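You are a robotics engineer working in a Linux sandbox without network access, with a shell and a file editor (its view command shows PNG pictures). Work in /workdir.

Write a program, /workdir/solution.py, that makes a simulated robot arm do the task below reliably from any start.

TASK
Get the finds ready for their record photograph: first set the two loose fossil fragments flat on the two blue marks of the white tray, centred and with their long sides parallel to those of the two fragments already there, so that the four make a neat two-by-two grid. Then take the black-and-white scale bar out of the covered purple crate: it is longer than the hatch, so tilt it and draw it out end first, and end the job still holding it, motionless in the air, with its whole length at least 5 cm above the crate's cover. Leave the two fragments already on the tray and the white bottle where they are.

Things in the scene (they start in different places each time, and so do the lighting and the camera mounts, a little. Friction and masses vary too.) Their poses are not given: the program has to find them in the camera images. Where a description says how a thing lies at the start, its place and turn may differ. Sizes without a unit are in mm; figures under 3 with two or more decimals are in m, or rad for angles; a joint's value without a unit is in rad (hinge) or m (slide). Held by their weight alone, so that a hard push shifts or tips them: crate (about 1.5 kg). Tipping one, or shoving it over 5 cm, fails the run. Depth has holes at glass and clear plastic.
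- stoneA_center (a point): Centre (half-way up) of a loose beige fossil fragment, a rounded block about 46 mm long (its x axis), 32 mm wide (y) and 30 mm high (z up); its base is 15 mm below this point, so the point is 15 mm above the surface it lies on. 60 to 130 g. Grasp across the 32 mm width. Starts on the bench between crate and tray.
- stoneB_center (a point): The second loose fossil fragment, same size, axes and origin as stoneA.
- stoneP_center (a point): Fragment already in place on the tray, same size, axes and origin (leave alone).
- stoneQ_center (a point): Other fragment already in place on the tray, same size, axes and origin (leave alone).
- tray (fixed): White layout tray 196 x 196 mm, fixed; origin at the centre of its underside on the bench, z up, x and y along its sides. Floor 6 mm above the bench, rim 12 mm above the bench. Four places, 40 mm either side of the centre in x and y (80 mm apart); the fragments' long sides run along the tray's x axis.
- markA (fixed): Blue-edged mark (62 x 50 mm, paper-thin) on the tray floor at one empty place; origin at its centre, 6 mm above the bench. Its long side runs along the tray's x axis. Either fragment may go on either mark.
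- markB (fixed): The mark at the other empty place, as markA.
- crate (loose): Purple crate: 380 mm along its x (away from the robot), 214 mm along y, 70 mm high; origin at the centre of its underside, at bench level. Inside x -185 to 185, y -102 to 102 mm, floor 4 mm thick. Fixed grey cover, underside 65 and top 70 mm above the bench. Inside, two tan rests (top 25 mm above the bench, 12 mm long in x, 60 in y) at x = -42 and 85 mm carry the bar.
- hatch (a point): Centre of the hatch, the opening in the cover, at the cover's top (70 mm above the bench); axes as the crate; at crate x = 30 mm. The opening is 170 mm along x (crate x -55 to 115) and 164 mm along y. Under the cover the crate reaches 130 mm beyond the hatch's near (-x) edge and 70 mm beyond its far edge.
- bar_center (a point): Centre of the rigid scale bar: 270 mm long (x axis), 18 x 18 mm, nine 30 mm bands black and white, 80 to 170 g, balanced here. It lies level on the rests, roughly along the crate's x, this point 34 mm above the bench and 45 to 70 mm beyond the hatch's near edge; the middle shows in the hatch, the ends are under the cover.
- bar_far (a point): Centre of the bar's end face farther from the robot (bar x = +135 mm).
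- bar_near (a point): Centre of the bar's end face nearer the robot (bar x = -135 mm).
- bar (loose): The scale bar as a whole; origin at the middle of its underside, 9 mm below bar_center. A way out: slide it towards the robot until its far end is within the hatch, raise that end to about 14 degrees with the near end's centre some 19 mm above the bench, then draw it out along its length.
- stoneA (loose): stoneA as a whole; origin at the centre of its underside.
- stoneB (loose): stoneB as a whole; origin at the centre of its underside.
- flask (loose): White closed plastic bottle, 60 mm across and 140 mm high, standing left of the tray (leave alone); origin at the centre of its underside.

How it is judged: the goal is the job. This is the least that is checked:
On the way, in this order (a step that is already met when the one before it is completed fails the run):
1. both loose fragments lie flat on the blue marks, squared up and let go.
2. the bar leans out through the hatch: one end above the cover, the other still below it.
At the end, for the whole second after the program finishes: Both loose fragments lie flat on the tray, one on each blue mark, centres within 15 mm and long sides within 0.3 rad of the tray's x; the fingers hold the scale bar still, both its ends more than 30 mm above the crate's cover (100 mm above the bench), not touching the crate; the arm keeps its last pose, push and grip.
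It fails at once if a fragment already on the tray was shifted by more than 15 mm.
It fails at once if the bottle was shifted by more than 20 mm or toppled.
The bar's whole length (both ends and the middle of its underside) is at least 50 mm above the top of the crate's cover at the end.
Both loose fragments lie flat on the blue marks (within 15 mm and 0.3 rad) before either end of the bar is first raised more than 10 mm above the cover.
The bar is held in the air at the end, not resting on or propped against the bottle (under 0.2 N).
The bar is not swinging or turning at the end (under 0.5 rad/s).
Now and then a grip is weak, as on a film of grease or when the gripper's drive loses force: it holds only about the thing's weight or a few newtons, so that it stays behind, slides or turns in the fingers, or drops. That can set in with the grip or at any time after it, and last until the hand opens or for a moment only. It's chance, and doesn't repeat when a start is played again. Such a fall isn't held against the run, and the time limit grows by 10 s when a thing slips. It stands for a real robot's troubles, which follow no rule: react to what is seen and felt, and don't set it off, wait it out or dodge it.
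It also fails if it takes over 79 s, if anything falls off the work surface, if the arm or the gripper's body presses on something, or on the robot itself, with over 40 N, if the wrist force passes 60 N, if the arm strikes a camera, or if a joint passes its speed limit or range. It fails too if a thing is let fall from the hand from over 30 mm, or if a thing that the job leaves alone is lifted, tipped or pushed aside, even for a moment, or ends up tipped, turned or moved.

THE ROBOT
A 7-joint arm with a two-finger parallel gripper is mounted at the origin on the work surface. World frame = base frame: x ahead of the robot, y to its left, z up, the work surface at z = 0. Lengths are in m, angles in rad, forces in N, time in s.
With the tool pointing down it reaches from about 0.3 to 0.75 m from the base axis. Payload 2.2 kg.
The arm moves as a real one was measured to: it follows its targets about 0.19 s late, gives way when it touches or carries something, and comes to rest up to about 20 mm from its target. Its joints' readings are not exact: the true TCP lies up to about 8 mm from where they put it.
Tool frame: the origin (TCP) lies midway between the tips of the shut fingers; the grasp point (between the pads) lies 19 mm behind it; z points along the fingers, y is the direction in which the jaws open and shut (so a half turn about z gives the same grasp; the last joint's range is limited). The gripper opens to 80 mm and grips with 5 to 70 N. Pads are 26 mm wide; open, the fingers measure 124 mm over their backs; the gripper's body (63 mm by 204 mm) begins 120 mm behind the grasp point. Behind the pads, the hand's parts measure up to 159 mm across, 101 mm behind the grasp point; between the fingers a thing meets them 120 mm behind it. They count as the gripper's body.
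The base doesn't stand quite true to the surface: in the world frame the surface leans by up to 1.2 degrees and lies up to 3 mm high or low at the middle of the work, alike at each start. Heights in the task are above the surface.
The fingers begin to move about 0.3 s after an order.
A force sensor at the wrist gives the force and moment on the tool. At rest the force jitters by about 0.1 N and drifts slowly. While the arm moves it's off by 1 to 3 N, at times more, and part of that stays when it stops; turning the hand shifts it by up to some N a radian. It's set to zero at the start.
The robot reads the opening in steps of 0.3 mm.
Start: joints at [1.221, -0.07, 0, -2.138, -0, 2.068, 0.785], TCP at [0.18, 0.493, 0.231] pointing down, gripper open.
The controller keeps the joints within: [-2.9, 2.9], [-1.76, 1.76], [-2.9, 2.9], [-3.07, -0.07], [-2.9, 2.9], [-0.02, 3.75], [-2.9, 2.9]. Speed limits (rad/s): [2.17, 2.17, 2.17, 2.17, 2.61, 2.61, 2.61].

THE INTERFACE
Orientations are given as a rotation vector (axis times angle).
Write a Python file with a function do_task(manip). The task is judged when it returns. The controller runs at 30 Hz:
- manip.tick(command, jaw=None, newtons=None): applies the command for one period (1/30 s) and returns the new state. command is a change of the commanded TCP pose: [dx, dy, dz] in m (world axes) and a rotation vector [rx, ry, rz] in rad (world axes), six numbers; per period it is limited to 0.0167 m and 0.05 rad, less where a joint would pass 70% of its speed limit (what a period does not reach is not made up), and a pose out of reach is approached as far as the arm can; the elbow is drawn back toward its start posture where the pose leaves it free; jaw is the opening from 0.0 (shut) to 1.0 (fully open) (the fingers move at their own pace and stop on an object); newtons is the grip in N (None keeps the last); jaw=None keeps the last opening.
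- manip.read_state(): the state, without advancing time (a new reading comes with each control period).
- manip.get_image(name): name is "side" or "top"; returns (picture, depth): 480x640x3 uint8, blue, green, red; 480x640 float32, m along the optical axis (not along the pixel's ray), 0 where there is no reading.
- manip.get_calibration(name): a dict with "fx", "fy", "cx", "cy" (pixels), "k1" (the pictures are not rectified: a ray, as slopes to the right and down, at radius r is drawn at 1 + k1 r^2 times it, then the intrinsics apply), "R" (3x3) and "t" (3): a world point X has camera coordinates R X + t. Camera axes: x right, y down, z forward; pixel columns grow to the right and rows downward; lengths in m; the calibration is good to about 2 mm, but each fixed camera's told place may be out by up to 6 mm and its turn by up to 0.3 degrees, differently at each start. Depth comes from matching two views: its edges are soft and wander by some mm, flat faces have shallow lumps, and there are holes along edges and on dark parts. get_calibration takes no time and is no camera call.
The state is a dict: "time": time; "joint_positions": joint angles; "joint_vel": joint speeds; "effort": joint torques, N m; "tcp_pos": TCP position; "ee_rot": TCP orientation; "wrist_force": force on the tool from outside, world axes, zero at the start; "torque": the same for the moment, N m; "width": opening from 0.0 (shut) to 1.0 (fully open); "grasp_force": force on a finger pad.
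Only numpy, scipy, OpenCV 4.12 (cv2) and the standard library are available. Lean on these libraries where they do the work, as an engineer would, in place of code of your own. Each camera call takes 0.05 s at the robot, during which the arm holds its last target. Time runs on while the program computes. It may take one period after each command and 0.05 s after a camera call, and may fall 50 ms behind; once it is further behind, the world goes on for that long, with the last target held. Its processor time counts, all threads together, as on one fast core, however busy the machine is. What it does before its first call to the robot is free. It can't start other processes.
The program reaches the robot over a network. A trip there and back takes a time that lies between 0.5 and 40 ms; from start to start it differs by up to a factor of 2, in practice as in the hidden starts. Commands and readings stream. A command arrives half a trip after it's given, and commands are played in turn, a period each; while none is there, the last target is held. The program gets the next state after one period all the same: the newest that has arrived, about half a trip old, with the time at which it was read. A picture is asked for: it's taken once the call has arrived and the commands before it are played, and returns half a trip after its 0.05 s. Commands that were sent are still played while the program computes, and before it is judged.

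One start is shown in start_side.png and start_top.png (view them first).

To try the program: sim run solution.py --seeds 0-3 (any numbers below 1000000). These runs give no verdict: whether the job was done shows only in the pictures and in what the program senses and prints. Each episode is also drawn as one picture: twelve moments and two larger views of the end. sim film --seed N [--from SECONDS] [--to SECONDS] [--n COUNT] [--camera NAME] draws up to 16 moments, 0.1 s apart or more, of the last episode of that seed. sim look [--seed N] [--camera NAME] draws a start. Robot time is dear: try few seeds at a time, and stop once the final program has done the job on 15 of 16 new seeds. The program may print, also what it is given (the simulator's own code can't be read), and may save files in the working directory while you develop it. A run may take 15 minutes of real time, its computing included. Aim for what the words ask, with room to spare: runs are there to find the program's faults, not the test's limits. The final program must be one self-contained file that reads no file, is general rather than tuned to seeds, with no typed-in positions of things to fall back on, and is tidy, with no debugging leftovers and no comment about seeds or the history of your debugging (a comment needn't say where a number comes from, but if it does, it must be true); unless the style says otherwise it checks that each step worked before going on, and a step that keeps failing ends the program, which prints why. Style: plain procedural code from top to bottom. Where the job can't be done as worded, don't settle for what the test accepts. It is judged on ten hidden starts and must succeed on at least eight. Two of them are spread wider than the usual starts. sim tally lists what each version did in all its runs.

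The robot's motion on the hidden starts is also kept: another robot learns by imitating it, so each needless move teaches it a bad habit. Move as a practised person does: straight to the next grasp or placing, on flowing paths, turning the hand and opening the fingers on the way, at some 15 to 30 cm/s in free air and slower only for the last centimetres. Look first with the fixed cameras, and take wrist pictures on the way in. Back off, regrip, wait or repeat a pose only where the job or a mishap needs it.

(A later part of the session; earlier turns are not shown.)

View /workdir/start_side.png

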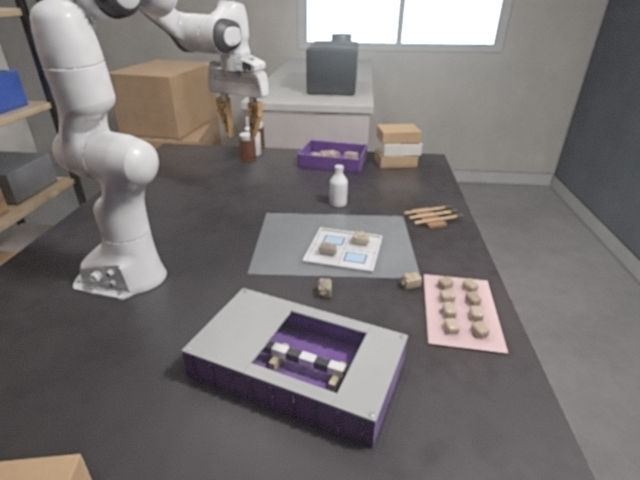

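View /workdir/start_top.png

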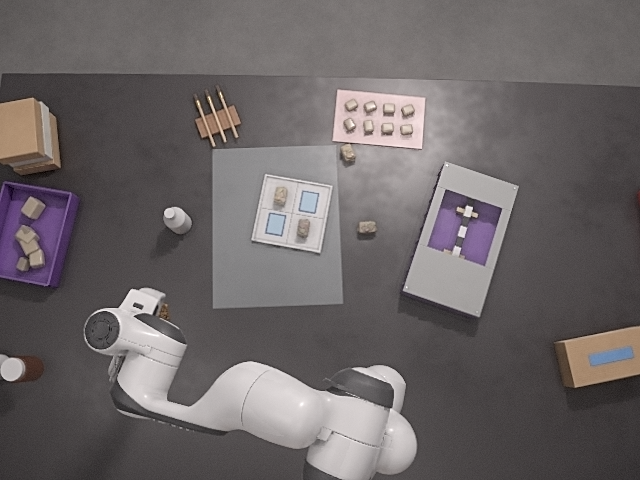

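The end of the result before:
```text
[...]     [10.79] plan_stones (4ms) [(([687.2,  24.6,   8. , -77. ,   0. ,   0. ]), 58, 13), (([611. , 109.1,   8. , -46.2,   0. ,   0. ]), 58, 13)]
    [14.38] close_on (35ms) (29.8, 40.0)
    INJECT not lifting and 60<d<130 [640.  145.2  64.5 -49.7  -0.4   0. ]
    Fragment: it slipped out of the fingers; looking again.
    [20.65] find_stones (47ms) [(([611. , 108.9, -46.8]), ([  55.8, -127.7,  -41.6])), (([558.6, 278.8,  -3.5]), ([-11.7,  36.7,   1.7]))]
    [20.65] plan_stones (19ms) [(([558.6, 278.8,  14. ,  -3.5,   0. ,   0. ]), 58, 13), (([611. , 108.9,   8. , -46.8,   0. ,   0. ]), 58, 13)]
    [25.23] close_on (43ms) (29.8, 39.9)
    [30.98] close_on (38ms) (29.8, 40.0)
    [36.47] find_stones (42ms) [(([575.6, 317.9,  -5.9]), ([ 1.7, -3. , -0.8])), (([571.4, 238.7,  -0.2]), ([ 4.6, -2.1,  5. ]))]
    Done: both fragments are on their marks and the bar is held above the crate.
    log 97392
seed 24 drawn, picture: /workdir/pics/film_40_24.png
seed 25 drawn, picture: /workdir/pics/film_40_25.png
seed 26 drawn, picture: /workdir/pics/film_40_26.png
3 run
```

```bash
cd /workdir && wc -l solution.py && sed -n 1,480p solution.py
```

```bash
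cd /workdir && sed -n 480,1000p solution.py
```

```text
1042 solution.py
"""Sets two fossil fragments on the tray's marks, then draws the scale bar out of the crate.

Everything is planned in the bench frame: the side camera's world, levelled so that the bench is
z = 0. The top camera is tied to that frame by the crate's cover and the marks, which both cameras
see, and the arm by fitting a model of the hand to a side picture on the way in to each grasp or placing.
Poses are 4x4 matrices. The hand's pose is "upright": origin at the TCP, z up along the fingers'
backs, y the way the jaws open.
"""
from collections import deque
from contextlib import suppress
from itertools import permutations, product
from types import SimpleNamespace

import cv2
import numpy as np
from scipy import ndimage
from scipy.linalg import block_diag
from scipy.optimize import least_squares
from scipy.spatial.transform import Rotation

# Sizes from the task, in m.
STONE = np.array([0.046, 0.032, 0.030])
MARK = np.array([0.062, 0.050])
TRAY_HALF, TRAY_FLOOR, PLACE_OFFSET = 0.098, 0.006, 0.040
CRATE_HALF = np.array([0.190, 0.107])
CRATE_INSIDE, CRATE_FLOOR = 0.185, 0.004
COVER_UNDER, COVER_TOP = 0.065, 0.070
HATCH_NEAR, HATCH_FAR, HATCH_HALF_Y = -0.055, 0.115, 0.082
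RESTS_X, REST_TOP = np.array([-0.042, 0.085]), 0.025
BAR_HALF, BAR_RADIUS, BAND = 0.135, 0.009, 0.030
FULL_OPENING = 0.080

# The hand as the side camera shows it, in m: a finger's section at heights above the tip, and the body.
FINGER_Z = np.array([0, 0.03, 0.08, 0.12])
FINGER_HALF_WIDTH, FINGER_THICKNESS = np.array([0.010, 0.011, 0.012, 0.013]), np.array([0.004, 0.019, 0.038, 0.038])
BODY_HALF_X, BODY_HALF_Y, BODY_Z = 0.019, 0.100, 0.139

# The arm: link offsets (a, d, twist in quarter turns), and its give and friction as fitted to test moves.
LINKS = [(0, 0.333, 0), (0, 0, -1), (0, 0.316, 1), (0.0825, 0, 1), (-0.0825, 0.384, -1), (0, 0, 1), (0.088, 0, 1)]
TOOL_STIFFNESS, JOINT_STIFFNESS = np.diag([750] * 3 + [15] * 3), np.diag([40, 30, 50, 25, 35, 25, 10])
JOINT_FRICTION = np.array([0.8, 1.6, 1.0, 1.3, 0.8, 1.2, 0.4])   # N m
HAND_MOMENT = 2.25    # N m that the hand's weight would put on the wrist sensor if held level
PERIOD = 1 / 30
LAG = 0.225           # s by which the arm's readings follow its targets
PICTURE_AGE = 0.055   # s by which a picture is older than the state read after it
TIP_BIAS = 0.002      # m by which the fingertips touch before the fitted hand model says

# Motion.
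BLEND = np.hanning(13)[1:-1] / np.hanning(13).sum()   # rounds the corners between straight moves
TRAVEL, NEAR, CLOSE = 0.27, 0.15, 0.07   # m/s
EASING = 0.5                             # m/s^2, between NEAR and TRAVEL
TURN_RATE, TILT_RATE = 1.1, 0.35         # rad/s
TOUCH_FORCE, BUMP_FORCE = 5.0, 14.0      # N
SNAG_MOMENT = 0.55                       # N m; dragging the crate by the bar gives about 0.9
STONE_GRIP, BAR_GRIP = 40, 60            # N
CARRY_HEIGHT = 0.058                     # m, over the tray's floor and so clear of its fragments
TRIES = 5

# The way out, as (x, z, pitch) of the bar's centre in the crate's frame, each with its speed.
SLIDE_BACK = [((-0.033, 0.043, 0.05), 0.06),   # towards the robot until the far end is within the hatch
              ((-0.033, 0.047, 0.15), 0.05)]
DRAW_OUT = [((-0.033, 0.052, 0.245), 0.05),    # far end raised above the cover
            ((0.020, 0.066, 0.295), 0.08),     # along its length
            ((0.092, 0.098, 0.350), 0.11)]     # until the near end is within the hatch
BAR_SHOWN = (0.055, 0.170, 0.0)                # level, well above the cover
BAR_LIFT, BAR_CLEARANCE = 0.008, 0.050

CELL = 0.002
UPRIGHT = np.diag([1.0, -1.0, -1.0])


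class Failure(Exception):
    """The job cannot go on; the message says why."""


class Mishap(Exception):
    """A step went wrong and can be tried again."""


class Contact(Mishap):
    """The wrist felt more force than the move allows."""


class LostGrip(Mishap):
    """The pads have lost their force, or the thing between them."""


# ---------------------------------------------------------------- poses

def frame(position, yaw=0.0, pitch=0.0, roll=0.0):
    """A pose; a positive pitch raises its +x end."""
    pose = np.eye(4)
    pose[:3, :3] = Rotation.from_euler("ZYX", [yaw, -pitch, roll]).as_matrix()
    pose[:3, 3] = position
    return pose


def yaw_of(pose):
    return np.arctan2(pose[1, 0], pose[0, 0])


def pitch_of(pose):
    return np.arcsin(pose[2, 0])


def to_vector(pose):
    return np.r_[pose[:3, 3], yaw_of(pose), pitch_of(pose), np.arctan2(pose[2, 1], pose[2, 2])]


def to_pose(vector):
    return frame(vector[:3], *vector[3:])


def between(base, pose):
    """A pose as seen from another."""
    return np.linalg.inv(base) @ pose


def apply(pose, points):
    return np.asarray(points) @ pose[:3, :3].T + pose[:3, 3]


def local(pose, points):
    return (np.asarray(points) - pose[:3, 3]) @ pose[:3, :3]


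def backed(pose, distance):
    """A pose moved along its own z."""
    return pose @ frame([0, 0, distance])


def half_turn(angle):
    """The equivalent of an undirected angle within a quarter turn of zero."""
    return (angle + np.pi / 2) % np.pi - np.pi / 2


# ---------------------------------------------------------------- shapes

def box_distance(beyond):
    """Signed distance to a box, given how far a point lies beyond its faces along each axis."""
    return np.linalg.norm(np.maximum(beyond, 0), axis=-1) + np.minimum(beyond.max(-1), 0)


def hand_distance(points, opening):
    """Signed distance of points in the hand's frame from its two wedge fingers and its body."""
    x, y, z = abs(points[:, 0]), abs(points[:, 1]), points[:, 2]
    half_width, half_thickness = np.interp(z, FINGER_Z, FINGER_HALF_WIDTH), np.interp(z, FINGER_Z, FINGER_THICKNESS / 2)
    finger = np.c_[x - half_width, abs(y - opening / 2 - half_thickness) - half_thickness, np.maximum(-z, z - FINGER_Z[-1])]
    body = np.c_[x - BODY_HALF_X, y - BODY_HALF_Y, BODY_Z - z]
    return np.minimum(box_distance(finger), box_distance(body))


def outline(low, high, height, count, inset=0.0):
    """Points along a horizontal rectangle's sides, and their outward normals."""
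    (x0, y0), (x1, y1) = low, high
    corners = np.array([[x0, y0, height], [x1, y0, height], [x1, y1, height], [x0, y1, height], [x0, y0, height]])
    share = np.linspace(inset, 1 - inset, count)[:, None]
    points = np.vstack([a + share * (b - a) for a, b in zip(corners, corners[1:])])
    return points, np.repeat([[0, -1, 0], [1, 0, 0], [0, 1, 0], [-1, 0, 0]], count, axis=0)


def cover_edges(count, inset=0.0):
    """Points on the cover's outer edges and round the hatch, and normals pointing off the cover."""
    outer = outline(-CRATE_HALF, CRATE_HALF, COVER_TOP, count, inset)
    hatch = outline((HATCH_NEAR, -HATCH_HALF_Y), (HATCH_FAR, HATCH_HALF_Y), COVER_TOP, count, inset)
    return np.vstack([outer[0], hatch[0]]), np.vstack([outer[1], -hatch[1]])


def stone_edges(stone):
    """Points round a fragment's top, set a little high so as to keep the fingers well off it."""
    return apply(stone, outline(-STONE[:2] / 2, STONE[:2] / 2, STONE[2] / 2 + 0.012, 6)[0])


def bar_ends(bar):
    return apply(bar, [[-BAR_HALF, 0, 0], [BAR_HALF, 0, 0]])


def plan_grid(centre, half, height, cell=CELL):
    """Points of a horizontal grid, indexed [x, y]."""
    x, y = (np.arange(-h, h + cell / 2, cell) + c for c, h in zip(centre, half))
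    return np.stack(np.broadcast_arrays(x[:, None], y[None, :], height), -1)


# ---------------------------------------------------------------- cameras

def open_camera(manip, name):
    """A camera's calibration, its pose and the ray (at unit depth) of each pixel."""
    cal = manip.get_calibration(name)
    u, v = np.meshgrid(np.arange(640, dtype=np.float32), np.arange(480, dtype=np.float32))
    x, y = (u - float(cal["cx"])) / float(cal["fx"]), (v - float(cal["cy"])) / float(cal["fy"])
    drawn, scale = x * x + y * y, np.ones_like(x)
    for _ in range(4):
        scale = 1 + float(cal["k1"]) * drawn / scale ** 2
    pose = np.eye(4)
    pose[:3, :3], pose[:3, 3] = cal["R"].T, -cal["R"].T @ cal["t"]
    return SimpleNamespace(name=name, cal=cal, pose=pose, rays=np.dstack([x / scale, y / scale, np.ones_like(x)]))


def take_picture(manip, cam):
    cam.picture, cam.depth = manip.get_image(cam.name)


def project(cam, points):
    p = local(cam.pose, points)
    slope = p[..., :2] / p[..., 2:]
    slope *= 1 + cam.cal["k1"] * (slope[..., :1] ** 2 + slope[..., 1:] ** 2)
    return slope * [cam.cal["fx"], cam.cal["fy"]] + [cam.cal["cx"], cam.cal["cy"]]


def sample(cam, image, points):
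    """An image's values where a 2-D array of points is drawn."""
    return cv2.remap(image, project(cam, points).astype(np.float32), None, cv2.INTER_LINEAR,
                     borderMode=cv2.BORDER_REPLICATE)


def window_round(cam, pose, low, high):
    """The part of the picture that shows a box given in a pose's frame."""
    pixels = project(cam, apply(pose, list(product(*zip(low, high)))))
    (u0, v0), (u1, v1) = np.clip([pixels.min(0), pixels.max(0) + 1], [0, 0], [639, 479]).astype(int)
    return np.s_[v0:v1 + 1, u0:u1 + 1]


def cloud(cam, window, seen=True):
    """Points and colours of those pixels in a window that have a depth and are marked in `seen`."""
    depth = cam.depth[window]
    seen = (depth > 0) & seen
    return apply(cam.pose, cam.rays[window][seen] * depth[seen, None]), cam.picture[window][seen].astype(float)


def heights(cam):
    """Smoothed height of every pixel above the bench, small holes filled."""
    seen = (cam.depth > 0).astype(np.float32)
    height = cam.rays @ cam.pose[2, :3].astype(np.float32) * cam.depth + float(cam.pose[2, 3])
    return cv2.GaussianBlur(height * seen, (0, 0), 1.2) / (cv2.GaussianBlur(seen, (0, 0), 1.2) + 1e-3)


def level_camera(cam):
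    """Fits the bench and moves the camera's pose so that the bench is z = 0; returns that move."""
    points, _ = cloud(cam, np.s_[::4, ::4])
    points = points[(abs(points - [0.5, 0, 0]) < [0.35, 0.6, 0.03]).all(1)]
    rows, keep = np.c_[points[:, :2], np.ones(len(points))], np.ones(len(points), bool)
    for _ in range(8):
        plane = np.linalg.lstsq(rows[keep], points[keep, 2], rcond=None)[0]
        rise = abs(points[:, 2] - rows @ plane)
        keep = rise < 3 * np.median(rise)
    correction = frame([0, 0, -plane[2]], 0, -plane[0], -plane[1])
    cam.pose = correction @ cam.pose
    return correction


# ---------------------------------------------------------------- finding things

def blobs(mask, grid, least_area, opening=2):
    """The grid points of each connected part of a mask that has at least the given area."""
    mask = ndimage.binary_opening(mask, np.ones((opening, opening)))
    count, labels, stats, _ = cv2.connectedComponentsWithStats(mask.astype(np.uint8))
    cell = grid[1, 0, 0] - grid[0, 0, 0]
    return [grid[labels == i] for i in range(1, count) if stats[i, cv2.CC_STAT_AREA] * cell ** 2 >= least_area]


def enclosing_box(points):
    """Pose (x along the long side, away from the robot) and size of the least rectangle round points."""
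    centre, size, angle = cv2.minAreaRect(points[:, :2].astype(np.float32))
    yaw = half_turn(np.radians(angle) + (size[0] < size[1]) * np.pi / 2)
    return frame([*centre, 0], yaw), np.sort(size)[::-1]


def fit_edges(cam, image, pose, points, normals, searches):
    """Moves a pose in the plane until its edge points lie where an image falls along their normals."""
    rows = np.c_[normals[:, :2], np.cross(points, normals)[:, 2], np.ones(len(points))]
    for search in searches:
        steps = np.arange(-search, search, 0.0005)
        profiles = sample(cam, image, apply(pose, points[:, None] + steps[:, None] * normals[:, None]))
        slopes = ndimage.gaussian_filter1d(profiles, 3, order=1, mode="nearest")
        strong = slopes.min(1) <= 0.25 * np.median(slopes.min(1))
        a, b = rows[strong], steps[slopes[strong].argmin(1)]
        x, y, yaw, _ = least_squares(lambda v: a @ v - b, np.zeros(4), lambda v: a.copy(),
                                     loss="soft_l1", f_scale=0.0007, ftol=1e-4, gtol=1e-12).x
        pose = pose @ frame([x, y, 0], yaw)
    return pose


def fit_cover(cam, crate):
    green = cam.picture[..., 1].astype(np.float32)
    return fit_edges(cam, green, crate, *cover_edges(14, inset=0.12), searches=(0.024, 0.014, 0.007))


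def fit_marks(cam, tray, marks):
    """The point midway between the marks, from the parts of their edges that no fragment hides from the side."""
    middle = frame([*np.mean([mark[:2, 3] for mark in marks], axis=0), TRAY_FLOOR], yaw_of(tray))
    points, normals = outline(-MARK / 2, MARK / 2, 0, 14, inset=0.1)
    shown = points[:, 1] > 0
    points = np.vstack([points[shown] + local(middle, mark[:3, 3]) * [1, 1, 0] for mark in marks])
    blue, _, red = cv2.split(cam.picture.astype(np.float32))
    blueness = np.clip((blue - red) / (blue + red + 20), 0, 0.1)
    return fit_edges(cam, blueness, middle, points, np.tile(normals[shown], (2, 1)), searches=(0.014, 0.007))[:3, 3]


def find_crate(top):
    grid = plan_grid((0.55, -0.2), (0.45, 0.55), COVER_TOP, 0.004)
    for points in blobs(abs(sample(top, heights(top), grid) - COVER_TOP) < 0.018, grid, 0.025):
        pose, size = enclosing_box(points)
        if (abs(size - 2 * CRATE_HALF) < 0.04).all():
            return fit_cover(top, pose)
    raise Failure("the crate is not in view")


def find_tray(top):
    """Poses of the tray, of a fragment set on each mark, and of the two fragments already there."""
    grid = plan_grid((0.52, 0.2), (0.34, 0.46), TRAY_FLOOR)
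    blue, green, red = cv2.split(sample(top, top.picture, grid).astype(np.float32))
    sky_blue = np.minimum((blue - red) / (blue + red + 20), 2 * (green - red) / (green + red + 20))
    contrast = cv2.morphologyEx(cv2.blur(sky_blue.clip(-0.04), (3, 3)), cv2.MORPH_TOPHAT, np.ones((41, 41), np.uint8))
    marks, yaws = [], []
    for points in blobs(contrast > 0.55 * cv2.blur(contrast, (19, 19)).max(), grid, 0.002, opening=5):
        pose, size = enclosing_box(points)
        if (abs(size - MARK) < 0.015).all():
            marks.append(points.mean(0))
            yaws.append(yaw_of(pose))
    if len(marks) != 2:
        raise Failure(f"{len(marks)} blue marks are in view instead of two")

    # The line through the marks runs along a side or a diagonal of the tray, and gives its exact turn.
    marks = np.array(marks)
    line = np.arctan2(marks[1, 1] - marks[0, 1], marks[1, 0] - marks[0, 0])
    yaw = line + np.round((np.mean(yaws) - line) / (np.pi / 4)) * np.pi / 4
    corners = PLACE_OFFSET * np.array(list(product((1, -1), (1, -1), [0])))
    height, layouts = heights(top), []
    for corner in corners:
        tray = frame(apply(frame(marks[0], yaw), -corner), yaw)
        places = apply(tray, corners)
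        taken = places[np.linalg.norm(places[:, None] - marks, axis=2).min(1) > 0.02]
        if len(taken) == 2:
            layouts.append((sample(top, height, taken[None] + [0, 0, STONE[2]]).min(), tray, taken))
    if not layouts:
        raise Failure("the blue marks do not fit the tray's grid")
    _, tray, taken = max(layouts, key=lambda layout: layout[0])
    marks, taken = ([backed(frame(place, yaw), STONE[2] / 2) for place in places] for places in (marks, taken))
    return tray, marks, taken


def find_bottle(top, tray):
    """Points over the bottle, which is whatever stands that tall to the left of the tray."""
    grid = plan_grid((0.55, tray[1, 3] + 0.25), (0.30, 0.25), 0.125, 0.004)
    tall = abs(sample(top, heights(top), grid) - 0.122) < 0.038
    return np.vstack([np.empty((0, 3)), *blobs(tall, grid, 0.001, opening=5)])[::3] + [0, 0, 0.015]


def fit_stone(top, images, rough, floor):
    """Matches a turned block to height and colour images near a place; returns x, y, yaw and the match."""
    grid = plan_grid(rough, (0.050, 0.050), floor + 0.019)
    maps = [sample(top, image, grid) for image in images]
    x, y, _ = np.moveaxis(plan_grid((0, 0), (0.036, 0.036), 0), -1, 0)
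    yaws, scores = np.radians(np.arange(-90, 90, 6)), []
    for c, s in zip(np.cos(yaws), np.sin(yaws)):
        outside = np.maximum(abs(c * x + s * y) - STONE[0] / 2, abs(c * y - s * x) - STONE[1] / 2)
        block = np.clip(0.5 - outside / 0.006, 0, 1).astype(np.float32)
        scores.append(sum(cv2.matchTemplate(m, block, cv2.TM_CCOEFF_NORMED) for m in maps) / len(maps))
    scores = np.array(scores)
    weight = np.maximum(scores - scores.max() + 0.02, 0)
    shift = (np.array(ndimage.center_of_mass(weight)[1:]) - (scores.shape[1] - 1) / 2) * CELL
    return *(rough[:2] + shift), np.angle(weight.sum((1, 2)) @ np.exp(2j * yaws)) / 2, scores.max()


def find_stones(scene):
    """Poses of the centres of the two fragments to be placed, as far as the top camera shows them."""
    top, height = scene.top, heights(scene.top)
    blue, green, red = cv2.split(top.picture.astype(np.float32))
    pinkness = (red - green) / (red + green + 150)
    grid = plan_grid((0.52, 0.1), (0.30, 0.52), 0.024, 0.004)
    relief = ndimage.gaussian_filter(np.clip(sample(top, height, grid), 0, 0.1), 2)
    peaks = (relief == ndimage.maximum_filter(relief, 7)) & (relief > 0.017) & (relief < 0.045)
    ring = outline((-0.03, -0.03), (0.03, 0.03), -0.024, 6)[0][None]
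    found = []
    for rough in grid[peaks]:
        # The look-alikes lie on a pink board; this test also drops what is seen against the crate's purple.
        if np.median(sample(top, pinkness, rough + ring)) > 0.04:
            continue
        if any(np.linalg.norm(rough[:2] - stone[:2, 3]) < 0.02 for stone in scene.taken):
            continue
        floor = TRAY_FLOOR if abs(local(scene.tray, rough)[:2]).max() < TRAY_HALF else 0.0
        x, y, yaw, match = fit_stone(top, (height, red - blue), rough, floor)
        found.append((match, frame([x, y, floor + STONE[2] / 2], yaw)))
    stones = []
    for match, pose in sorted(found, key=lambda item: -item[0]):
        if match > 0.6 and all(np.linalg.norm(pose[:2, 3] - other[:2, 3]) > 0.025 for other in stones + scene.taken):
            stones.append(pose)
    return stones[:2]


def bar_points(scene, hand, opening, breadth):
    """The side camera's black or white points round the crate that are neither crate nor hand."""
    side, low, high = scene.side, np.array([-0.24, -breadth, 0.009]), np.array([0.32, breadth, 0.27])
    window = window_round(side, scene.crate, low, high)
    depth, cross = side.depth[window], cv2.getStructuringElement(cv2.MORPH_CROSS, (3, 3))
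    smooth = cv2.dilate(depth, cross) - cv2.erode(np.where(depth > 0, depth, 9), cross) < 0.016
    height = side.rays[window] @ side.pose[2, :3].astype(np.float32) * depth + side.pose[2, 3]
    points, colours = cloud(side, window, smooth & (height > low[2]))
    p = local(scene.crate, points)
    x, y, z = p[:, 0], abs(p[:, 1]), p[:, 2]
    in_hatch = (x > HATCH_NEAR + 0.008) & (x < HATCH_FAR - 0.008) & (y < HATCH_HALF_Y - 0.008)
    inside = (abs(x) < CRATE_INSIDE - 0.01) & (y < 0.09) & (z < COVER_UNDER - 0.008)
    outside = (abs(x) > CRATE_HALF[0] + 0.015) | (y > CRATE_HALF[1] + 0.015) | (z > COVER_TOP + 0.008)
    keep = in_hatch | inside | outside
    points, colours, p = points[keep], colours[keep], p[keep]
    rests = (abs(p[:, :1] - RESTS_X).min(1) < 0.010) & (p[:, 2] < REST_TOP + 0.003)
    grey = np.ptp(colours, axis=1) < 10 + 0.12 * colours.max(1)
    in_hand = local(hand, points)
    off_hand = (hand_distance(in_hand, opening) > 0.008) & (in_hand[:, 2] < 0.11)
    keep = (p > low).all(1) & (p < high).all(1) & ~rests & grey & off_hand
    return points[keep], colours[keep, 1]


def fit_rod(scene, points):
    """A pose on the axis of the square rod that most of the points lie on, and which points do."""
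    a, b = points[np.random.default_rng(0).integers(len(points), size=(2, 120))]
    lines = (b - a) / (np.linalg.norm(b - a, axis=1, keepdims=True) + 1e-9)
    few = points[::len(points) // 250 + 1]
    support = (np.linalg.norm(np.cross(few - a[:, None], lines[:, None]), axis=2) < 0.011).sum(1)
    best = np.argmax(support * (np.linalg.norm(b - a, axis=1) > 0.02))
    near = points[np.linalg.norm(np.cross(points - a[best], lines[best]), axis=1) < 0.022]
    line, centre = lines[best] * np.sign(lines[best] @ scene.crate[:3, 0]), near.mean(0)
    sight = centre - scene.side.pose[:3, 3]
    yaw, pitch = np.arctan2(line[1], line[0]), np.arcsin(line[2])
    rough = frame(centre + 0.007 * sight / np.linalg.norm(sight), yaw, pitch)

    def rod(v):
        return frame(apply(rough, [0, v[0], v[1]]), yaw + 10 * v[2], pitch + 10 * v[3])

    def gaps(v, points):
        return box_distance(abs(local(rod(v), points)[:, 1:]) - BAR_RADIUS)

    v = least_squares(lambda v: 1000 * gaps(v, near[::len(near) // 500 + 1]), np.full(4, 1e-3),
                      loss="cauchy", f_scale=1.5, x_scale=1e-3, ftol=1e-3).x
    return rod(v), abs(gaps(v, points)) < 0.004


def find_bar(scene, hand, opening, expected, breadth=0.1):
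    """Pose of the bar's centre in the crate's frame, or None; `expected` only settles close calls."""
    points, brightness = bar_points(scene, hand, opening, breadth)
    if len(points) < 80:
        return None
    axis, on_rod = fit_rod(scene, points)
    if on_rod.sum() < 80:
        return None

    # Along the axis, the bands must match in each lengthwise strip (the faces are lit differently) ...
    p, shade = local(axis, points[on_rod]), np.log(brightness[on_rod] + 10)
    across = np.cross([1, 0, 0], local(axis, scene.side.pose[:3, 3]))
    strips = np.round(p @ across / np.linalg.norm(across) / 0.003)
    for strip in np.unique(strips):
        shade[strips == strip] -= np.percentile(shade[strips == strip], [15, 85]).mean()
    shifts = np.arange(-0.15, 0.15, 0.001)[:, None]
    along = p[::2, 0] - shifts
    bands = np.where(abs(along) < BAR_HALF + 0.003, -np.sign(np.cos(np.pi / BAND * along)) * shade[::2], -abs(shade[::2]))
    match = bands.sum(1) / abs(shade[::2]).sum()

    # ... and the bar cannot be where the camera sees through, nor in an end wall or the bench.
    stations = np.arange(-0.29, 0.29, 0.003)
    probes = apply(axis, stations[:, None] * [1, 0, 0])
    through = sample(scene.side, scene.side.depth, probes[None])[0] > local(scene.side.pose, probes)[:, 2] + 0.008
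    x, y, z = local(scene.crate, probes).T
    solid = (abs(abs(x) - CRATE_INSIDE - 0.01) < 0.01) & (abs(y) < CRATE_HALF[1]) & (z < COVER_UNDER) | (z < 0)
    match -= (abs(stations - shifts) < BAR_HALF - 0.006) @ (0.02 * through + 0.06 * solid)
    axis = between(scene.crate, axis)
    match = ndimage.gaussian_filter1d(match, 1.5)
    best = np.argmax(match - 0.7 * abs(shifts[:, 0] - local(axis, expected[:3, 3])[0]))
    return axis @ frame([shifts[best, 0], 0, 0]) if match[best] > 0.3 else None


def survey(manip):
    """The first look: ties both cameras to the bench frame and finds everything in it."""
    top, side = open_camera(manip, "top"), open_camera(manip, "side")
    take_picture(manip, top)
    take_picture(manip, side)
    tilt = (to_vector(level_camera(top)) + to_vector(level_camera(side))) / 2
    seen_from_top = find_crate(top)
    crate = fit_cover(side, seen_from_top)
    shift = crate[:3, 3] - seen_from_top[:3, 3]
    if np.linalg.norm(shift) > 0.035:
```

```text
    if np.linalg.norm(shift) > 0.035:
        raise Failure("the two cameras disagree about where the crate is")
    top.pose = frame(shift) @ top.pose

    # With the crate made to agree, the marks give the small turn and stretch left between the cameras.
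    # The side camera's flat view overstates the stretch, so only half of it is taken.
    tray, marks, _ = find_tray(top)
    from_top, from_side = (complex(*local(crate, fit_marks(cam, tray, marks))[:2]) for cam in (top, side))
    turn = np.clip(np.angle(from_side / from_top), -0.015, 0.015)
    stretch = np.clip(np.sqrt(abs(from_side / from_top)), 0.99, 1.01)
    relative = frame([0, 0, 0], turn) @ between(crate, top.pose)
    relative[:3, 3] *= stretch
    top.pose = crate @ relative
    top.rays *= stretch
    tray, marks, taken = find_tray(top)
    return SimpleNamespace(top=top, side=side, tilt=to_pose(tilt), crate=crate, tray=tray, marks=marks,
                           taken=taken, bottle=find_bottle(top, tray))


# ---------------------------------------------------------------- the arm

def start_arm(manip, to_bench):
    """The arm's control state. Targets and readings are kept as (x, y, z, yaw, pitch, roll) vectors."""
    arm = SimpleNamespace(manip=manip, to_bench=to_bench, readings=deque(maxlen=12), forces=deque(maxlen=3),
                          grips=deque(maxlen=2), targets=deque(maxlen=20), trim=np.zeros(6), sliding=np.zeros(7),
                          ties=[], jaw=None, newtons=None, held=None, least_grip=0)
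    note_state(arm, manip.read_state())
    arm.command = to_pose(arm.reading)
    halt(arm)
    feel_for(arm, BUMP_FORCE)
    return arm


def note_state(arm, state):
    pose = frame(state["tcp_pos"])
    pose[:3, :3] = Rotation.from_rotvec(state["ee_rot"]).as_matrix() @ UPRIGHT
    arm.state, arm.reading, arm.opening = state, to_vector(pose), state["width"] * FULL_OPENING
    arm.readings.append(np.r_[state["time"], arm.reading])
    arm.forces.append(np.r_[state["wrist_force"], state["torque"] - HAND_MOMENT * np.cross(pose[:3, 2], [0, 0, 1])])
    arm.grips.append(state["grasp_force"])


def recalled(history, time):
    """The entry of a history of (time, vector) rows at a given time."""
    rows = np.array(history)
    return np.array([np.interp(time, rows[:, 0], column) for column in rows.T[1:]])


def hand_pose(arm):
    return arm.to_bench @ to_pose(arm.reading)


def halt(arm):
    """Drops what is left of a move: the target becomes where the hand is."""
    arm.setpoint = hand_pose(arm)
    arm.queue = deque([arm.reading] * len(BLEND), maxlen=len(BLEND))
    arm.targets.clear()
    arm.targets.append(np.r_[arm.state["time"], arm.reading])


def feel_for(arm, force, moment=np.inf, afresh=True):
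    """From now on, a change in the wrist's force or tipping moment beyond these limits counts as contact."""
    arm.limits = force, moment
    if afresh:
        arm.force_zero = np.mean(arm.forces, axis=0)


def tracking_error(arm):
    """How far the hand is from its lagged target, less what a slightly different lag would explain."""
    then = arm.state["time"] - LAG
    error = recalled(arm.targets, then) - arm.reading
    rate = (recalled(arm.targets, then + 0.05) - recalled(arm.targets, then - 0.05)) / 0.1
    for part, slow in ((np.s_[:3], 0.10), (np.s_[3:], 0.35)):
        error[part] -= rate[part] * (rate[part] @ error[part]) / (rate[part] @ rate[part] + slow ** 2)
    return error


def friction_lead(arm, step):
    """How far the command must lead the target to overcome the joints' friction, given the target's step."""
    link, columns = np.eye(4), []
    for (a, d, twist), angle in zip(LINKS, arm.state["joint_positions"]):
        link = link @ frame([a, 0, 0], roll=twist * np.pi / 2) @ frame([0, 0, d], angle)
        columns.append(np.r_[np.cross(link[:3, 2], arm.state["tcp_pos"] - link[:3, 3]), link[:3, 2]])
    jacobian = np.array(columns).T
    heading = frame([0, 0, 0], arm.reading[3])[:3, :3]
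    to_twist = block_diag(np.eye(3), heading[:, ::-1] * [1, -1, 1])
    arm.sliding = np.clip(0.9 * arm.sliding + np.linalg.pinv(jacobian) @ to_twist @ step / 0.003, -1, 1)
    stiffness = jacobian.T @ TOOL_STIFFNESS @ jacobian + JOINT_STIFFNESS
    return to_twist.T @ jacobian @ np.linalg.solve(stiffness, JOINT_FRICTION * arm.sliding)


def tick(arm, trimming=True):
    """One period: follows the blended setpoint, trims out what the arm gives, and watches grip and force."""
    arm.queue.append(to_vector(between(arm.to_bench, arm.setpoint)))
    target, error = BLEND @ np.array(arm.queue), tracking_error(arm)
    if trimming:
        most = np.repeat([0.02, 0.08], 3)
        arm.trim = np.clip(arm.trim + 2.5 * PERIOD * error, -most, most)
    wanted = to_pose(target + friction_lead(arm, target - arm.targets[-1][1:]) + arm.trim + 0.3 * error)
    shift = wanted[:3, 3] - arm.command[:3, 3]
    turn = Rotation.from_matrix(wanted[:3, :3] @ arm.command[:3, :3].T).as_rotvec()
    shift /= max(1, np.linalg.norm(shift) / 0.016)
    turn /= max(1, np.linalg.norm(turn) / 0.048)
    arm.command[:3, 3] += shift
    arm.command[:3, :3] = Rotation.from_rotvec(turn).as_matrix() @ arm.command[:3, :3]
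    note_state(arm, arm.manip.tick(np.r_[shift, turn], arm.jaw, arm.newtons))
    arm.targets.append(np.r_[arm.state["time"], target])

    if arm.held and arm.opening < arm.held - 0.007:
        arm.held, arm.setpoint = None, arm.to_bench @ to_pose(target)
        raise LostGrip("it slipped out of the fingers")
    if arm.held and max(arm.grips) < arm.least_grip:
        arm.least_grip, arm.setpoint = 0, arm.to_bench @ to_pose(target)
        raise LostGrip("the grip went weak")
    load = np.mean(arm.forces, axis=0) - arm.force_zero
    force, moment = np.linalg.norm(load[:3]), np.linalg.norm(load[3:5])
    if force > arm.limits[0] or moment > arm.limits[1]:
        feel_for(arm, np.inf)
        halt(arm)
        raise Contact(f"the hand met {force:.0f} N and {moment:.1f} N m")


def move(arm, pose, speed, tilt_rate=TURN_RATE):
    """Runs the setpoint straight to a pose; the hand is still under way on return, so moves flow together."""
    start = to_vector(arm.setpoint)
    way = to_vector(pose) - start
    length = np.linalg.norm(way[:3]) + 1e-6
    least_time = max(np.linalg.norm(way[3:]) / TURN_RATE, abs(way[4]) / tilt_rate, 1e-6)
    share = 0
    while share < 1:
        eased = np.sqrt(NEAR ** 2 + 2 * EASING * length * min(share + 0.02 / length, 1 - share - 0.02 / length).clip(0))
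        step = PERIOD * min(min(speed, eased) / length, 1 / least_time)
        share = 1 if share + 1.4 * step > 1 else share + step
        arm.setpoint = to_pose(start + share * way)
        tick(arm)


def arrive(arm, tolerance):
    """Waits for the hand to reach the setpoint, growing less strict once it should have got there."""
    for count in range(50):
        miss = to_vector(hand_pose(arm)) - to_vector(arm.setpoint)
        allowed = tolerance + 0.0003 * max(0, count - 17)
        if np.linalg.norm(miss[:3]) < allowed and np.linalg.norm(miss[3:]) < 12 * allowed:
            return
        tick(arm)
    halt(arm)
    raise Mishap(f"the hand stopped {1000 * np.linalg.norm(miss[:3]):.0f} mm short of its target")


def wait(arm, seconds):
    for _ in range(round(seconds / PERIOD)):
        tick(arm, trimming=False)


def lower_onto(arm, pose, moment=np.inf):
    """The last centimetres down to a pose, stopping on touch; returns how far short the hand stopped."""
    for speed in (CLOSE, CLOSE / 2):
        feel_for(arm, TOUCH_FORCE, moment)
        with suppress(Contact):
            move(arm, pose, speed)
            arrive(arm, 0.0025)
        feel_for(arm, np.inf)
        short = hand_pose(arm)[2, 3] - pose[2, 3]
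        if short < 0.008:   # a touch any higher may be the sensor's noise, so it is felt for again
            break
        wait(arm, 0.3)
    return short


def close_on(arm, width, newtons):
    """Shuts the fingers and checks that they hold something of the given width."""
    arm.jaw, arm.newtons = 0.0, newtons
    openings = deque(maxlen=3)
    for _ in range(45):
        tick(arm, trimming=False)
        openings.append(arm.opening)
        if arm.opening > width + 0.005:
            feel_for(arm, np.inf)
        elif len(openings) == 3 and np.ptp(openings) < 0.0005:
            break
    if abs(arm.opening - width) > 0.005:
        raise Mishap(f"the fingers shut to {1000 * arm.opening:.0f} mm instead of {1000 * width:.0f} mm")
    arm.held = arm.opening


def open_to(arm, width, opening):
    """Sets the fingers opening and waits until they are clear of a thing of the given width."""
    arm.held, arm.least_grip, arm.jaw = None, 0, opening / FULL_OPENING
    feel_for(arm, np.inf)
    for _ in range(45):
        if arm.opening > width + 0.004:
            return
        tick(arm, trimming=False)
    raise Failure("the fingers do not open")


def let_go(arm, width, clear_height):
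    """Releases a thing of the given width and draws the fingers back, up to a height."""
    open_to(arm, width, max(width + 0.014, arm.opening + 0.006))
    move(arm, backed(arm.setpoint, max(0, clear_height - arm.setpoint[2, 3])), 0.2)


def look_from_side(arm, scene):
    """Takes a side picture and returns the arm's reading, as a pose, at the moment it was taken."""
    take_picture(arm.manip, scene.side)
    note_state(arm, arm.manip.read_state())
    return to_pose(recalled(arm.readings, arm.state["time"] - PICTURE_AGE))


def hand_shift_by_depth(scene, hand, opening, holding):
    """How far the side camera's depth puts the hand from the given pose, or None if it does not show."""
    low, high = [-0.045, -0.125, 0.03 if holding else 0.0], [0.045, 0.125, 0.18]
    points, _ = cloud(scene.side, window_round(scene.side, hand, low, high))
    on_crate = (abs(local(scene.crate, points)) < [*(CRATE_HALF + 0.01), COVER_TOP + 0.008]).all(1)
    points = local(hand, points[~on_crate & (points[:, 2] > 0.045)])
    points = points[(points > low).all(1) & (points < high).all(1)]
    points = points[::len(points) // 700 + 1]
    if len(points) < 150:
        return None
    fit = least_squares(lambda shift: 1000 * hand_distance(points - shift, opening), np.full(3, 1e-3),
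                        loss="cauchy", f_scale=2, x_scale=1e-3, ftol=1e-4)
    return hand[:3, :3] @ fit.x if np.median(abs(fit.fun)) < 4 and np.linalg.norm(fit.x) < 0.025 else None


def hand_shift_by_colour(side, hand, opening):
    """The sideways shift that lays the fingers' outline on their amber, which is sharper than their depth."""
    zoom, search = 4, 12
    window = window_round(side, hand, [-0.04, -0.1, -0.015], [0.04, 0.1, 0.12])
    blue, _, red = cv2.split(cv2.resize(side.picture[window], None, fx=zoom, fy=zoom).astype(np.float32))
    amber = np.clip((red - blue) / (red + blue + 20), 0.05, 0.25)
    drawn = np.zeros_like(amber)
    sections = list(zip(FINGER_HALF_WIDTH, FINGER_THICKNESS, FINGER_Z))
    parts = [([(x, sign * (opening / 2 + y), z) for w, t, z in sections for x in (-w, w) for y in (0, t)], 1)
             for sign in (1, -1)]
    parts.append((list(product((-BODY_HALF_X, BODY_HALF_X), (-BODY_HALF_Y, BODY_HALF_Y), (BODY_Z, 0.2))), 0))
    for corners, value in parts:
        pixels = (project(side, apply(hand, corners)) - [window[1].start, window[0].start] + 0.5) * zoom - 0.5
        cv2.fillConvexPoly(drawn, cv2.convexHull(pixels.round().astype(np.int32)), value)
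    matches = cv2.matchTemplate(amber, drawn[search:-search, search:-search], cv2.TM_CCOEFF_NORMED)
    _, best, _, (column, _) = cv2.minMaxLoc(matches)
    pixel_size = local(side.pose, hand[:3, 3])[2] / side.cal["fx"]
    return side.pose[:3, 0] * (column - search) / zoom * pixel_size * (best > 0.7)


def align_hand(arm, scene, reading, trust=(1.0, 0.85, 0.6)):
    """Corrects the arm's tie to the bench frame by where the last side picture shows the hand."""
    hand = arm.to_bench @ reading
    shift = hand_shift_by_depth(scene, hand, arm.opening, arm.held)
    if shift is not None:
        shift += hand_shift_by_colour(scene.side, frame(shift) @ hand, arm.opening)
        arm.to_bench = frame((shift - [0, 0, TIP_BIAS]) * trust) @ arm.to_bench
        arm.ties.append((hand[:2, 3], arm.to_bench[:3, 3]))


def expect_tie(arm, pose):
    """The tie varies over the bench: starts from those found nearest to where the hand is going."""
    if arm.ties:
        places, offsets = map(np.array, zip(*arm.ties))
        offset = np.average(offsets, axis=0, weights=(np.linalg.norm(places - pose[:2, 3], axis=1) + 0.05) ** -3)
        change = frame(offset - arm.to_bench[:3, 3])
        arm.to_bench, arm.setpoint = change @ arm.to_bench, change @ arm.setpoint


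def choose_grip(thing, depth, obstacles, ways):
    """The grip with most room both inside and outside the fingers, leaning the hand only to gain room.

    `ways` lists (turn about the thing's z, width, penalty); the fingertips go `depth` below its origin.
    """
    grips = []
    leans = (0, 0.07, -0.07, 0.14, -0.14, 0.21, -0.21, 0.28, -0.28)
    for (turn, width, penalty), lean, margin in product(ways, leans, (0.013, 0.010, 0.007)):
        reach = depth - 0.012 * abs(lean)
        hand = backed(thing @ frame([0, 0, 0], turn, 0, lean), -reach)
        opening = width + 2 * margin
        room = min(hand_distance(local(hand, obstacles), opening).min(), margin)
        grips.append(SimpleNamespace(hand=hand, reach=reach, width=width, opening=opening, room=room,
                                     merit=min(room, 0.007) + room / 4 - 0.025 * abs(lean) - penalty))
        if room >= 0.013:
            break
    return max(grips, key=lambda grip: grip.merit)


def take_hold(arm, scene, grip, newtons, approach, way_off):
    """Comes in along the fingers, aligning on the way, grips and sets off; returns where it gripped.

    `way_off` lists the first (pose, speed) moves. If the grip fails during them, the thing has hardly
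    left its place, and is gripped again there.
    """
    if grip.room < 0:
        raise Failure("there is no room for the fingers beside the thing to be gripped")
    feel_for(arm, BUMP_FORCE)
    arm.jaw = grip.opening / FULL_OPENING
    expect_tie(arm, grip.hand)
    move(arm, backed(grip.hand, approach), TRAVEL)
    move(arm, backed(grip.hand, 0.028), NEAR)
    align_hand(arm, scene, look_from_side(arm, scene))
    for _ in range(TRIES):
        if lower_onto(arm, grip.hand) > 0.012:
            raise Mishap("the fingers came down on something")
        close_on(arm, grip.width, newtons)
        gripped, arm.least_grip = hand_pose(arm), 0.6 * newtons
        feel_for(arm, BUMP_FORCE, afresh=False)
        try:
            for pose, speed in way_off:
                move(arm, pose, speed)
            return gripped
        except LostGrip as mishap:
            print(f"On lifting, {mishap}; gripping again.")
        with suppress(LostGrip):
            move(arm, backed(grip.hand, local(grip.hand, arm.setpoint[:3, 3])[2]), NEAR)
            if arm.held:
                lower_onto(arm, grip.hand)
        open_to(arm, grip.width, grip.opening)
    raise Failure(f"the grip failed {TRIES} times running")


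# ---------------------------------------------------------------- the fragments

def plan_stone(scene, stone, mark, others, hand):
    """The grip on a fragment and the hand's pose for setting it on a mark, with the least turning."""
    def turning(yaw):
        bearing = np.arctan2(stone[1, 3], stone[0, 3])
        within_wrist_range = -1.85 < yaw - bearing and yaw < 2.6
        return abs(yaw - yaw_of(hand)) + 1.2 * abs(yaw - yaw_of(mark)) if within_wrist_range else np.inf

    def handier(yaw):
        return min(half_turn(yaw) + np.pi * np.array([-1, 0, 1]), key=turning) - yaw_of(stone)

    obstacles = np.vstack([apply(scene.crate, cover_edges(50)[0]), scene.bottle,
                           *(stone_edges(other) for other in others + scene.taken)])
    ways = [(handier(yaw_of(stone)), STONE[1], 0), (handier(yaw_of(stone) + np.pi / 2), STONE[0], 0.010)]
    grip = choose_grip(stone, 0.007, obstacles, ways)
    end_yaw = yaw_of(mark) if grip.width == STONE[1] else yaw_of(mark) + np.copysign(np.pi / 2, yaw_of(grip.hand))
    return grip, frame(mark[:3, 3] - [0, 0, grip.reach], end_yaw)


def plan_stones(scene, stones, marks, hand):
    """Pairs the loose fragments with the free marks, in the order with the most room and least travel."""
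    loose = [i for i, stone in enumerate(stones) if not any(lies_on(stone, mark) for mark in scene.marks)]
    plans = []
    for order, goals in product(permutations(loose), permutations(marks)):
        lying, pose, cost, jobs = list(stones), hand, 0, []
        for i, mark in zip(order, goals):
            others = lying[:i] + lying[i + 1:]
            grip, place = plan_stone(scene, stones[i], mark, others, pose)
            cost += np.linalg.norm(np.diff([pose[:3, 3], grip.hand[:3, 3], place[:3, 3]], axis=0), axis=1).sum()
            cost += 10 * any(np.linalg.norm(other[:2, 3] - mark[:2, 3]) < 0.06 for other in others) - 30 * grip.merit
            lying[i], pose = mark, place
            jobs.append((grip, place))
        plans.append((cost + np.linalg.norm(pose[:3, 3] - scene.crate[:3, 3]), jobs))
    return min(plans, key=lambda plan: plan[0])[1]


def lies_on(stone, mark):
    return np.linalg.norm(stone[:2, 3] - mark[:2, 3]) < 0.010 and abs(half_turn(yaw_of(stone) - yaw_of(mark))) < 0.19


def set_stone(arm, scene, grip, place):
    """Picks one fragment up, sets it down and rises clear of it."""
    lifted = backed(grip.hand, CARRY_HEIGHT)
    way = to_vector(backed(place, CARRY_HEIGHT)) - to_vector(lifted)
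    under_way = to_pose(to_vector(lifted) + way * 0.03 / max(0.15, np.linalg.norm(way[:3])))
    gripped = take_hold(arm, scene, grip, STONE_GRIP, 0.085, [(lifted, NEAR), (under_way, NEAR)])
    place = place @ frame(local(grip.hand, gripped[:3, 3]) * [1, 0, 1])
    arm.least_grip = 0   # once under way, the mark is the best place to take even a weakly held fragment
    expect_tie(arm, place)
    move(arm, backed(place, CARRY_HEIGHT), TRAVEL)
    move(arm, backed(place, 0.012), 0.10)
    align_hand(arm, scene, look_from_side(arm, scene))
    lower_onto(arm, backed(place, 0.001))
    let_go(arm, grip.width, clear_height=0.085)


def arrange_stones(arm, scene, bar):
    """Sets the fragments on the marks; checks them on the way in to the bar, when the arm does not hide them."""
    for attempt in range(TRIES + 1):
        stones = find_stones(scene)
        marks = [mark for mark in scene.marks if not any(lies_on(stone, mark) for stone in stones)]
        if not marks:
            return
        if attempt == TRIES:
            raise Failure(f"{len(marks)} of the marks still hold no fragment after {TRIES} tries")
        jobs = plan_stones(scene, stones, marks, arm.setpoint)
        lookout = scene.crate @ frame([bar[0, 3] + 0.01, bar[1, 3], 0.13], yaw_of(bar))
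        aside = len(jobs) < len(marks)
        for grip, place in jobs:
            try:
                set_stone(arm, scene, grip, place)
            except Mishap as mishap:
                print(f"Fragment: {mishap}; looking again.")
                if arm.held:
                    lower_onto(arm, frame([*arm.setpoint[:2, 3], 0.006], yaw_of(arm.setpoint)))
                let_go(arm, grip.width, clear_height=0.095)
                aside = True
                break
        if aside:   # a fragment may lie close to the crate, under the forearm
            lookout[1, 3] -= 0.05 * (attempt + 1)
        arm.jaw = (2 * BAR_RADIUS + 0.026) / FULL_OPENING
        feel_for(arm, BUMP_FORCE)
        expect_tie(arm, lookout)
        move(arm, lookout, TRAVEL)
        move(arm, backed(lookout, -0.03), NEAR)
        if aside:
            arrive(arm, 0.02)
        take_picture(arm.manip, scene.top)


# ---------------------------------------------------------------- the bar (its poses are in the crate's frame)

def bar_pose(x, z, pitch):
    return frame([x, 0, z], 0, pitch)


def is_shut_in(bar):
    return bar_ends(bar)[:, 2].max() < COVER_TOP and (abs(bar[:2, 3]) < CRATE_HALF).all()


def locate_bar(arm, scene, reading):
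    """Where the bar lies in the last side picture; if that is on both rests, exactly level on them."""
    hand, lying = arm.to_bench @ reading, REST_TOP + BAR_RADIUS
    # With both ends hidden the bands repeat, but the bar starts mid-crate and is only ever slid back.
    expected = bar_pose(-0.02, lying, 0)
    bar = find_bar(scene, hand, arm.opening, expected)
    if bar is None:
        bar = find_bar(scene, hand, arm.opening, expected, breadth=0.24)
    if bar is not None and abs(bar[2, 3] - lying) < 0.004 and abs(pitch_of(bar)) < 0.04:
        return frame([*bar[:2, 3], lying], yaw_of(bar))
    return bar


def grip_bar(arm, scene, bar):
    """Grips the bar as near its balance point as the hatch allows; returns the hand's pose in the bar's frame."""
    along = max(0.010, -0.020 - bar[0, 3]) if is_shut_in(bar) else 0.0
    depth = 0.011 if is_shut_in(bar) and bar[2, 3] > REST_TOP else 0.006
    obstacles = apply(scene.crate, cover_edges(50)[0])
    grip = choose_grip(scene.crate @ bar @ frame([along, 0, 0]), depth, obstacles, [(0, 2 * BAR_RADIUS, 0)])
    gripped = take_hold(arm, scene, grip, BAR_GRIP, 0.077, [(backed(grip.hand, BAR_LIFT), 0.035)])
    x, _, z, _, pitch, _ = to_vector(between(scene.crate @ bar, gripped))
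    return frame([x, 0, z], 0, pitch)


def check_bar(arm, scene, in_hand):
    """Checks in a side picture that the bar has not shifted in the fingers; returns where it is, if seen."""
    hand = arm.to_bench @ look_from_side(arm, scene)
    expected = between(scene.crate, hand @ np.linalg.inv(in_hand))
    bar = find_bar(scene, hand, arm.opening, expected)
    if bar is not None:
        x, _, z, _, pitch, _ = to_vector(between(expected, bar))
        if abs(x) > 0.008 or abs(z) > 0.008 or abs(pitch) > 0.06:
            raise Mishap("it shifted in the fingers")
    return bar


def bring_out(arm, scene, bar, in_hand):
    """Takes the gripped bar from where it lies to the pose in which it is shown."""
    def carry(pose, speed):
        move(arm, scene.crate @ pose @ in_hand, speed, TILT_RATE)
        return pose

    feel_for(arm, TOUCH_FORCE + 3, SNAG_MOMENT, afresh=False)
    shut_in = is_shut_in(bar)
    bar = backed(bar, BAR_LIFT)
    if shut_in:
        for key, speed in SLIDE_BACK:
            carry(bar_pose(*key), speed)
        check_bar(arm, scene, in_hand)
        for key, speed in DRAW_OUT:
            bar = carry(bar_pose(*key), speed)
    else:
        # It leans out of the hatch or lies in the open: draw its low end out from under the cover, if need be.
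        x, y, z = min(bar_ends(bar), key=lambda end: end[2])
        if z < COVER_TOP and abs(x) < CRATE_HALF[0] and abs(y) < CRATE_HALF[1]:
            to_draw = np.clip(x, HATCH_NEAR + 0.02, HATCH_FAR - 0.02) - x
            bar = carry(bar @ frame([to_draw / bar[0, 0], 0, 0]), 0.09)
    rise = max(0, COVER_TOP + 0.03 - bar_ends(bar)[:, 2].min())
    carry(frame(bar[:3, 3] + [0, 0, rise], yaw_of(bar), 0.75 * pitch_of(bar)), NEAR)
    carry(bar_pose(*BAR_SHOWN), NEAR)
    arrive(arm, 0.006)
    wait(arm, 0.25)
    bar = check_bar(arm, scene, in_hand)
    if bar is None or bar_ends(bar)[:, 2].min() - BAR_RADIUS < COVER_TOP + BAR_CLEARANCE + 0.01:
        raise Mishap("it is not seen well above the cover")
    wait(arm, 2 * PERIOD)   # feels the grip once more after the picture


def put_down_bar(arm, scene):
    """Lays the held bar across the hatch if it is already out, or else on whatever is just beneath it."""
    feel_for(arm, BUMP_FORCE)
    arrive(arm, 0.008)
    seen_hand = arm.to_bench @ look_from_side(arm, scene)
    hand = between(scene.crate, seen_hand)
    bar = find_bar(scene, seen_hand, arm.opening, hand)
    if bar is not None and bar_ends(bar)[:, 2].min() > COVER_TOP + 0.015 and abs(pitch_of(between(bar, hand))) < 0.5:
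        down = scene.crate @ bar_pose((HATCH_NEAR + HATCH_FAR) / 2, COVER_TOP + BAR_RADIUS, 0) @ between(bar, hand)
        move(arm, frame([0, 0, 0.025]) @ down, NEAR)
    else:
        height = np.clip(hand[2, 3] - 0.025, REST_TOP - 0.002, COVER_TOP - 0.010)
        down = frame([0, 0, min(0, height - hand[2, 3])]) @ seen_hand
    lower_onto(arm, down, SNAG_MOMENT)


def find_bar_again(arm, scene):
    """After a mishap: puts the bar down if it is still held, backs off and looks until it lies still."""
    arm.least_grip = 0
    if arm.held:
        with suppress(Mishap):
            put_down_bar(arm, scene)
    let_go(arm, 2 * BAR_RADIUS, clear_height=0.135)
    arrive(arm, 0.02)
    before = None
    for _ in range(2 * TRIES):
        reading = look_from_side(arm, scene)
        scene.crate = fit_cover(scene.side, scene.crate)
        bar = locate_bar(arm, scene, reading)
        if bar is None:   # the hand may be hiding it
            move(arm, frame([-0.015, 0, 0.015]) @ arm.setpoint, NEAR)
        elif before is not None and np.linalg.norm(bar[:3, 3] - before[:3, 3]) < 0.003:
            return bar
        before = bar
        wait(arm, 0.3)
    raise Failure("the scale bar is not to be seen lying still after it slipped")
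```

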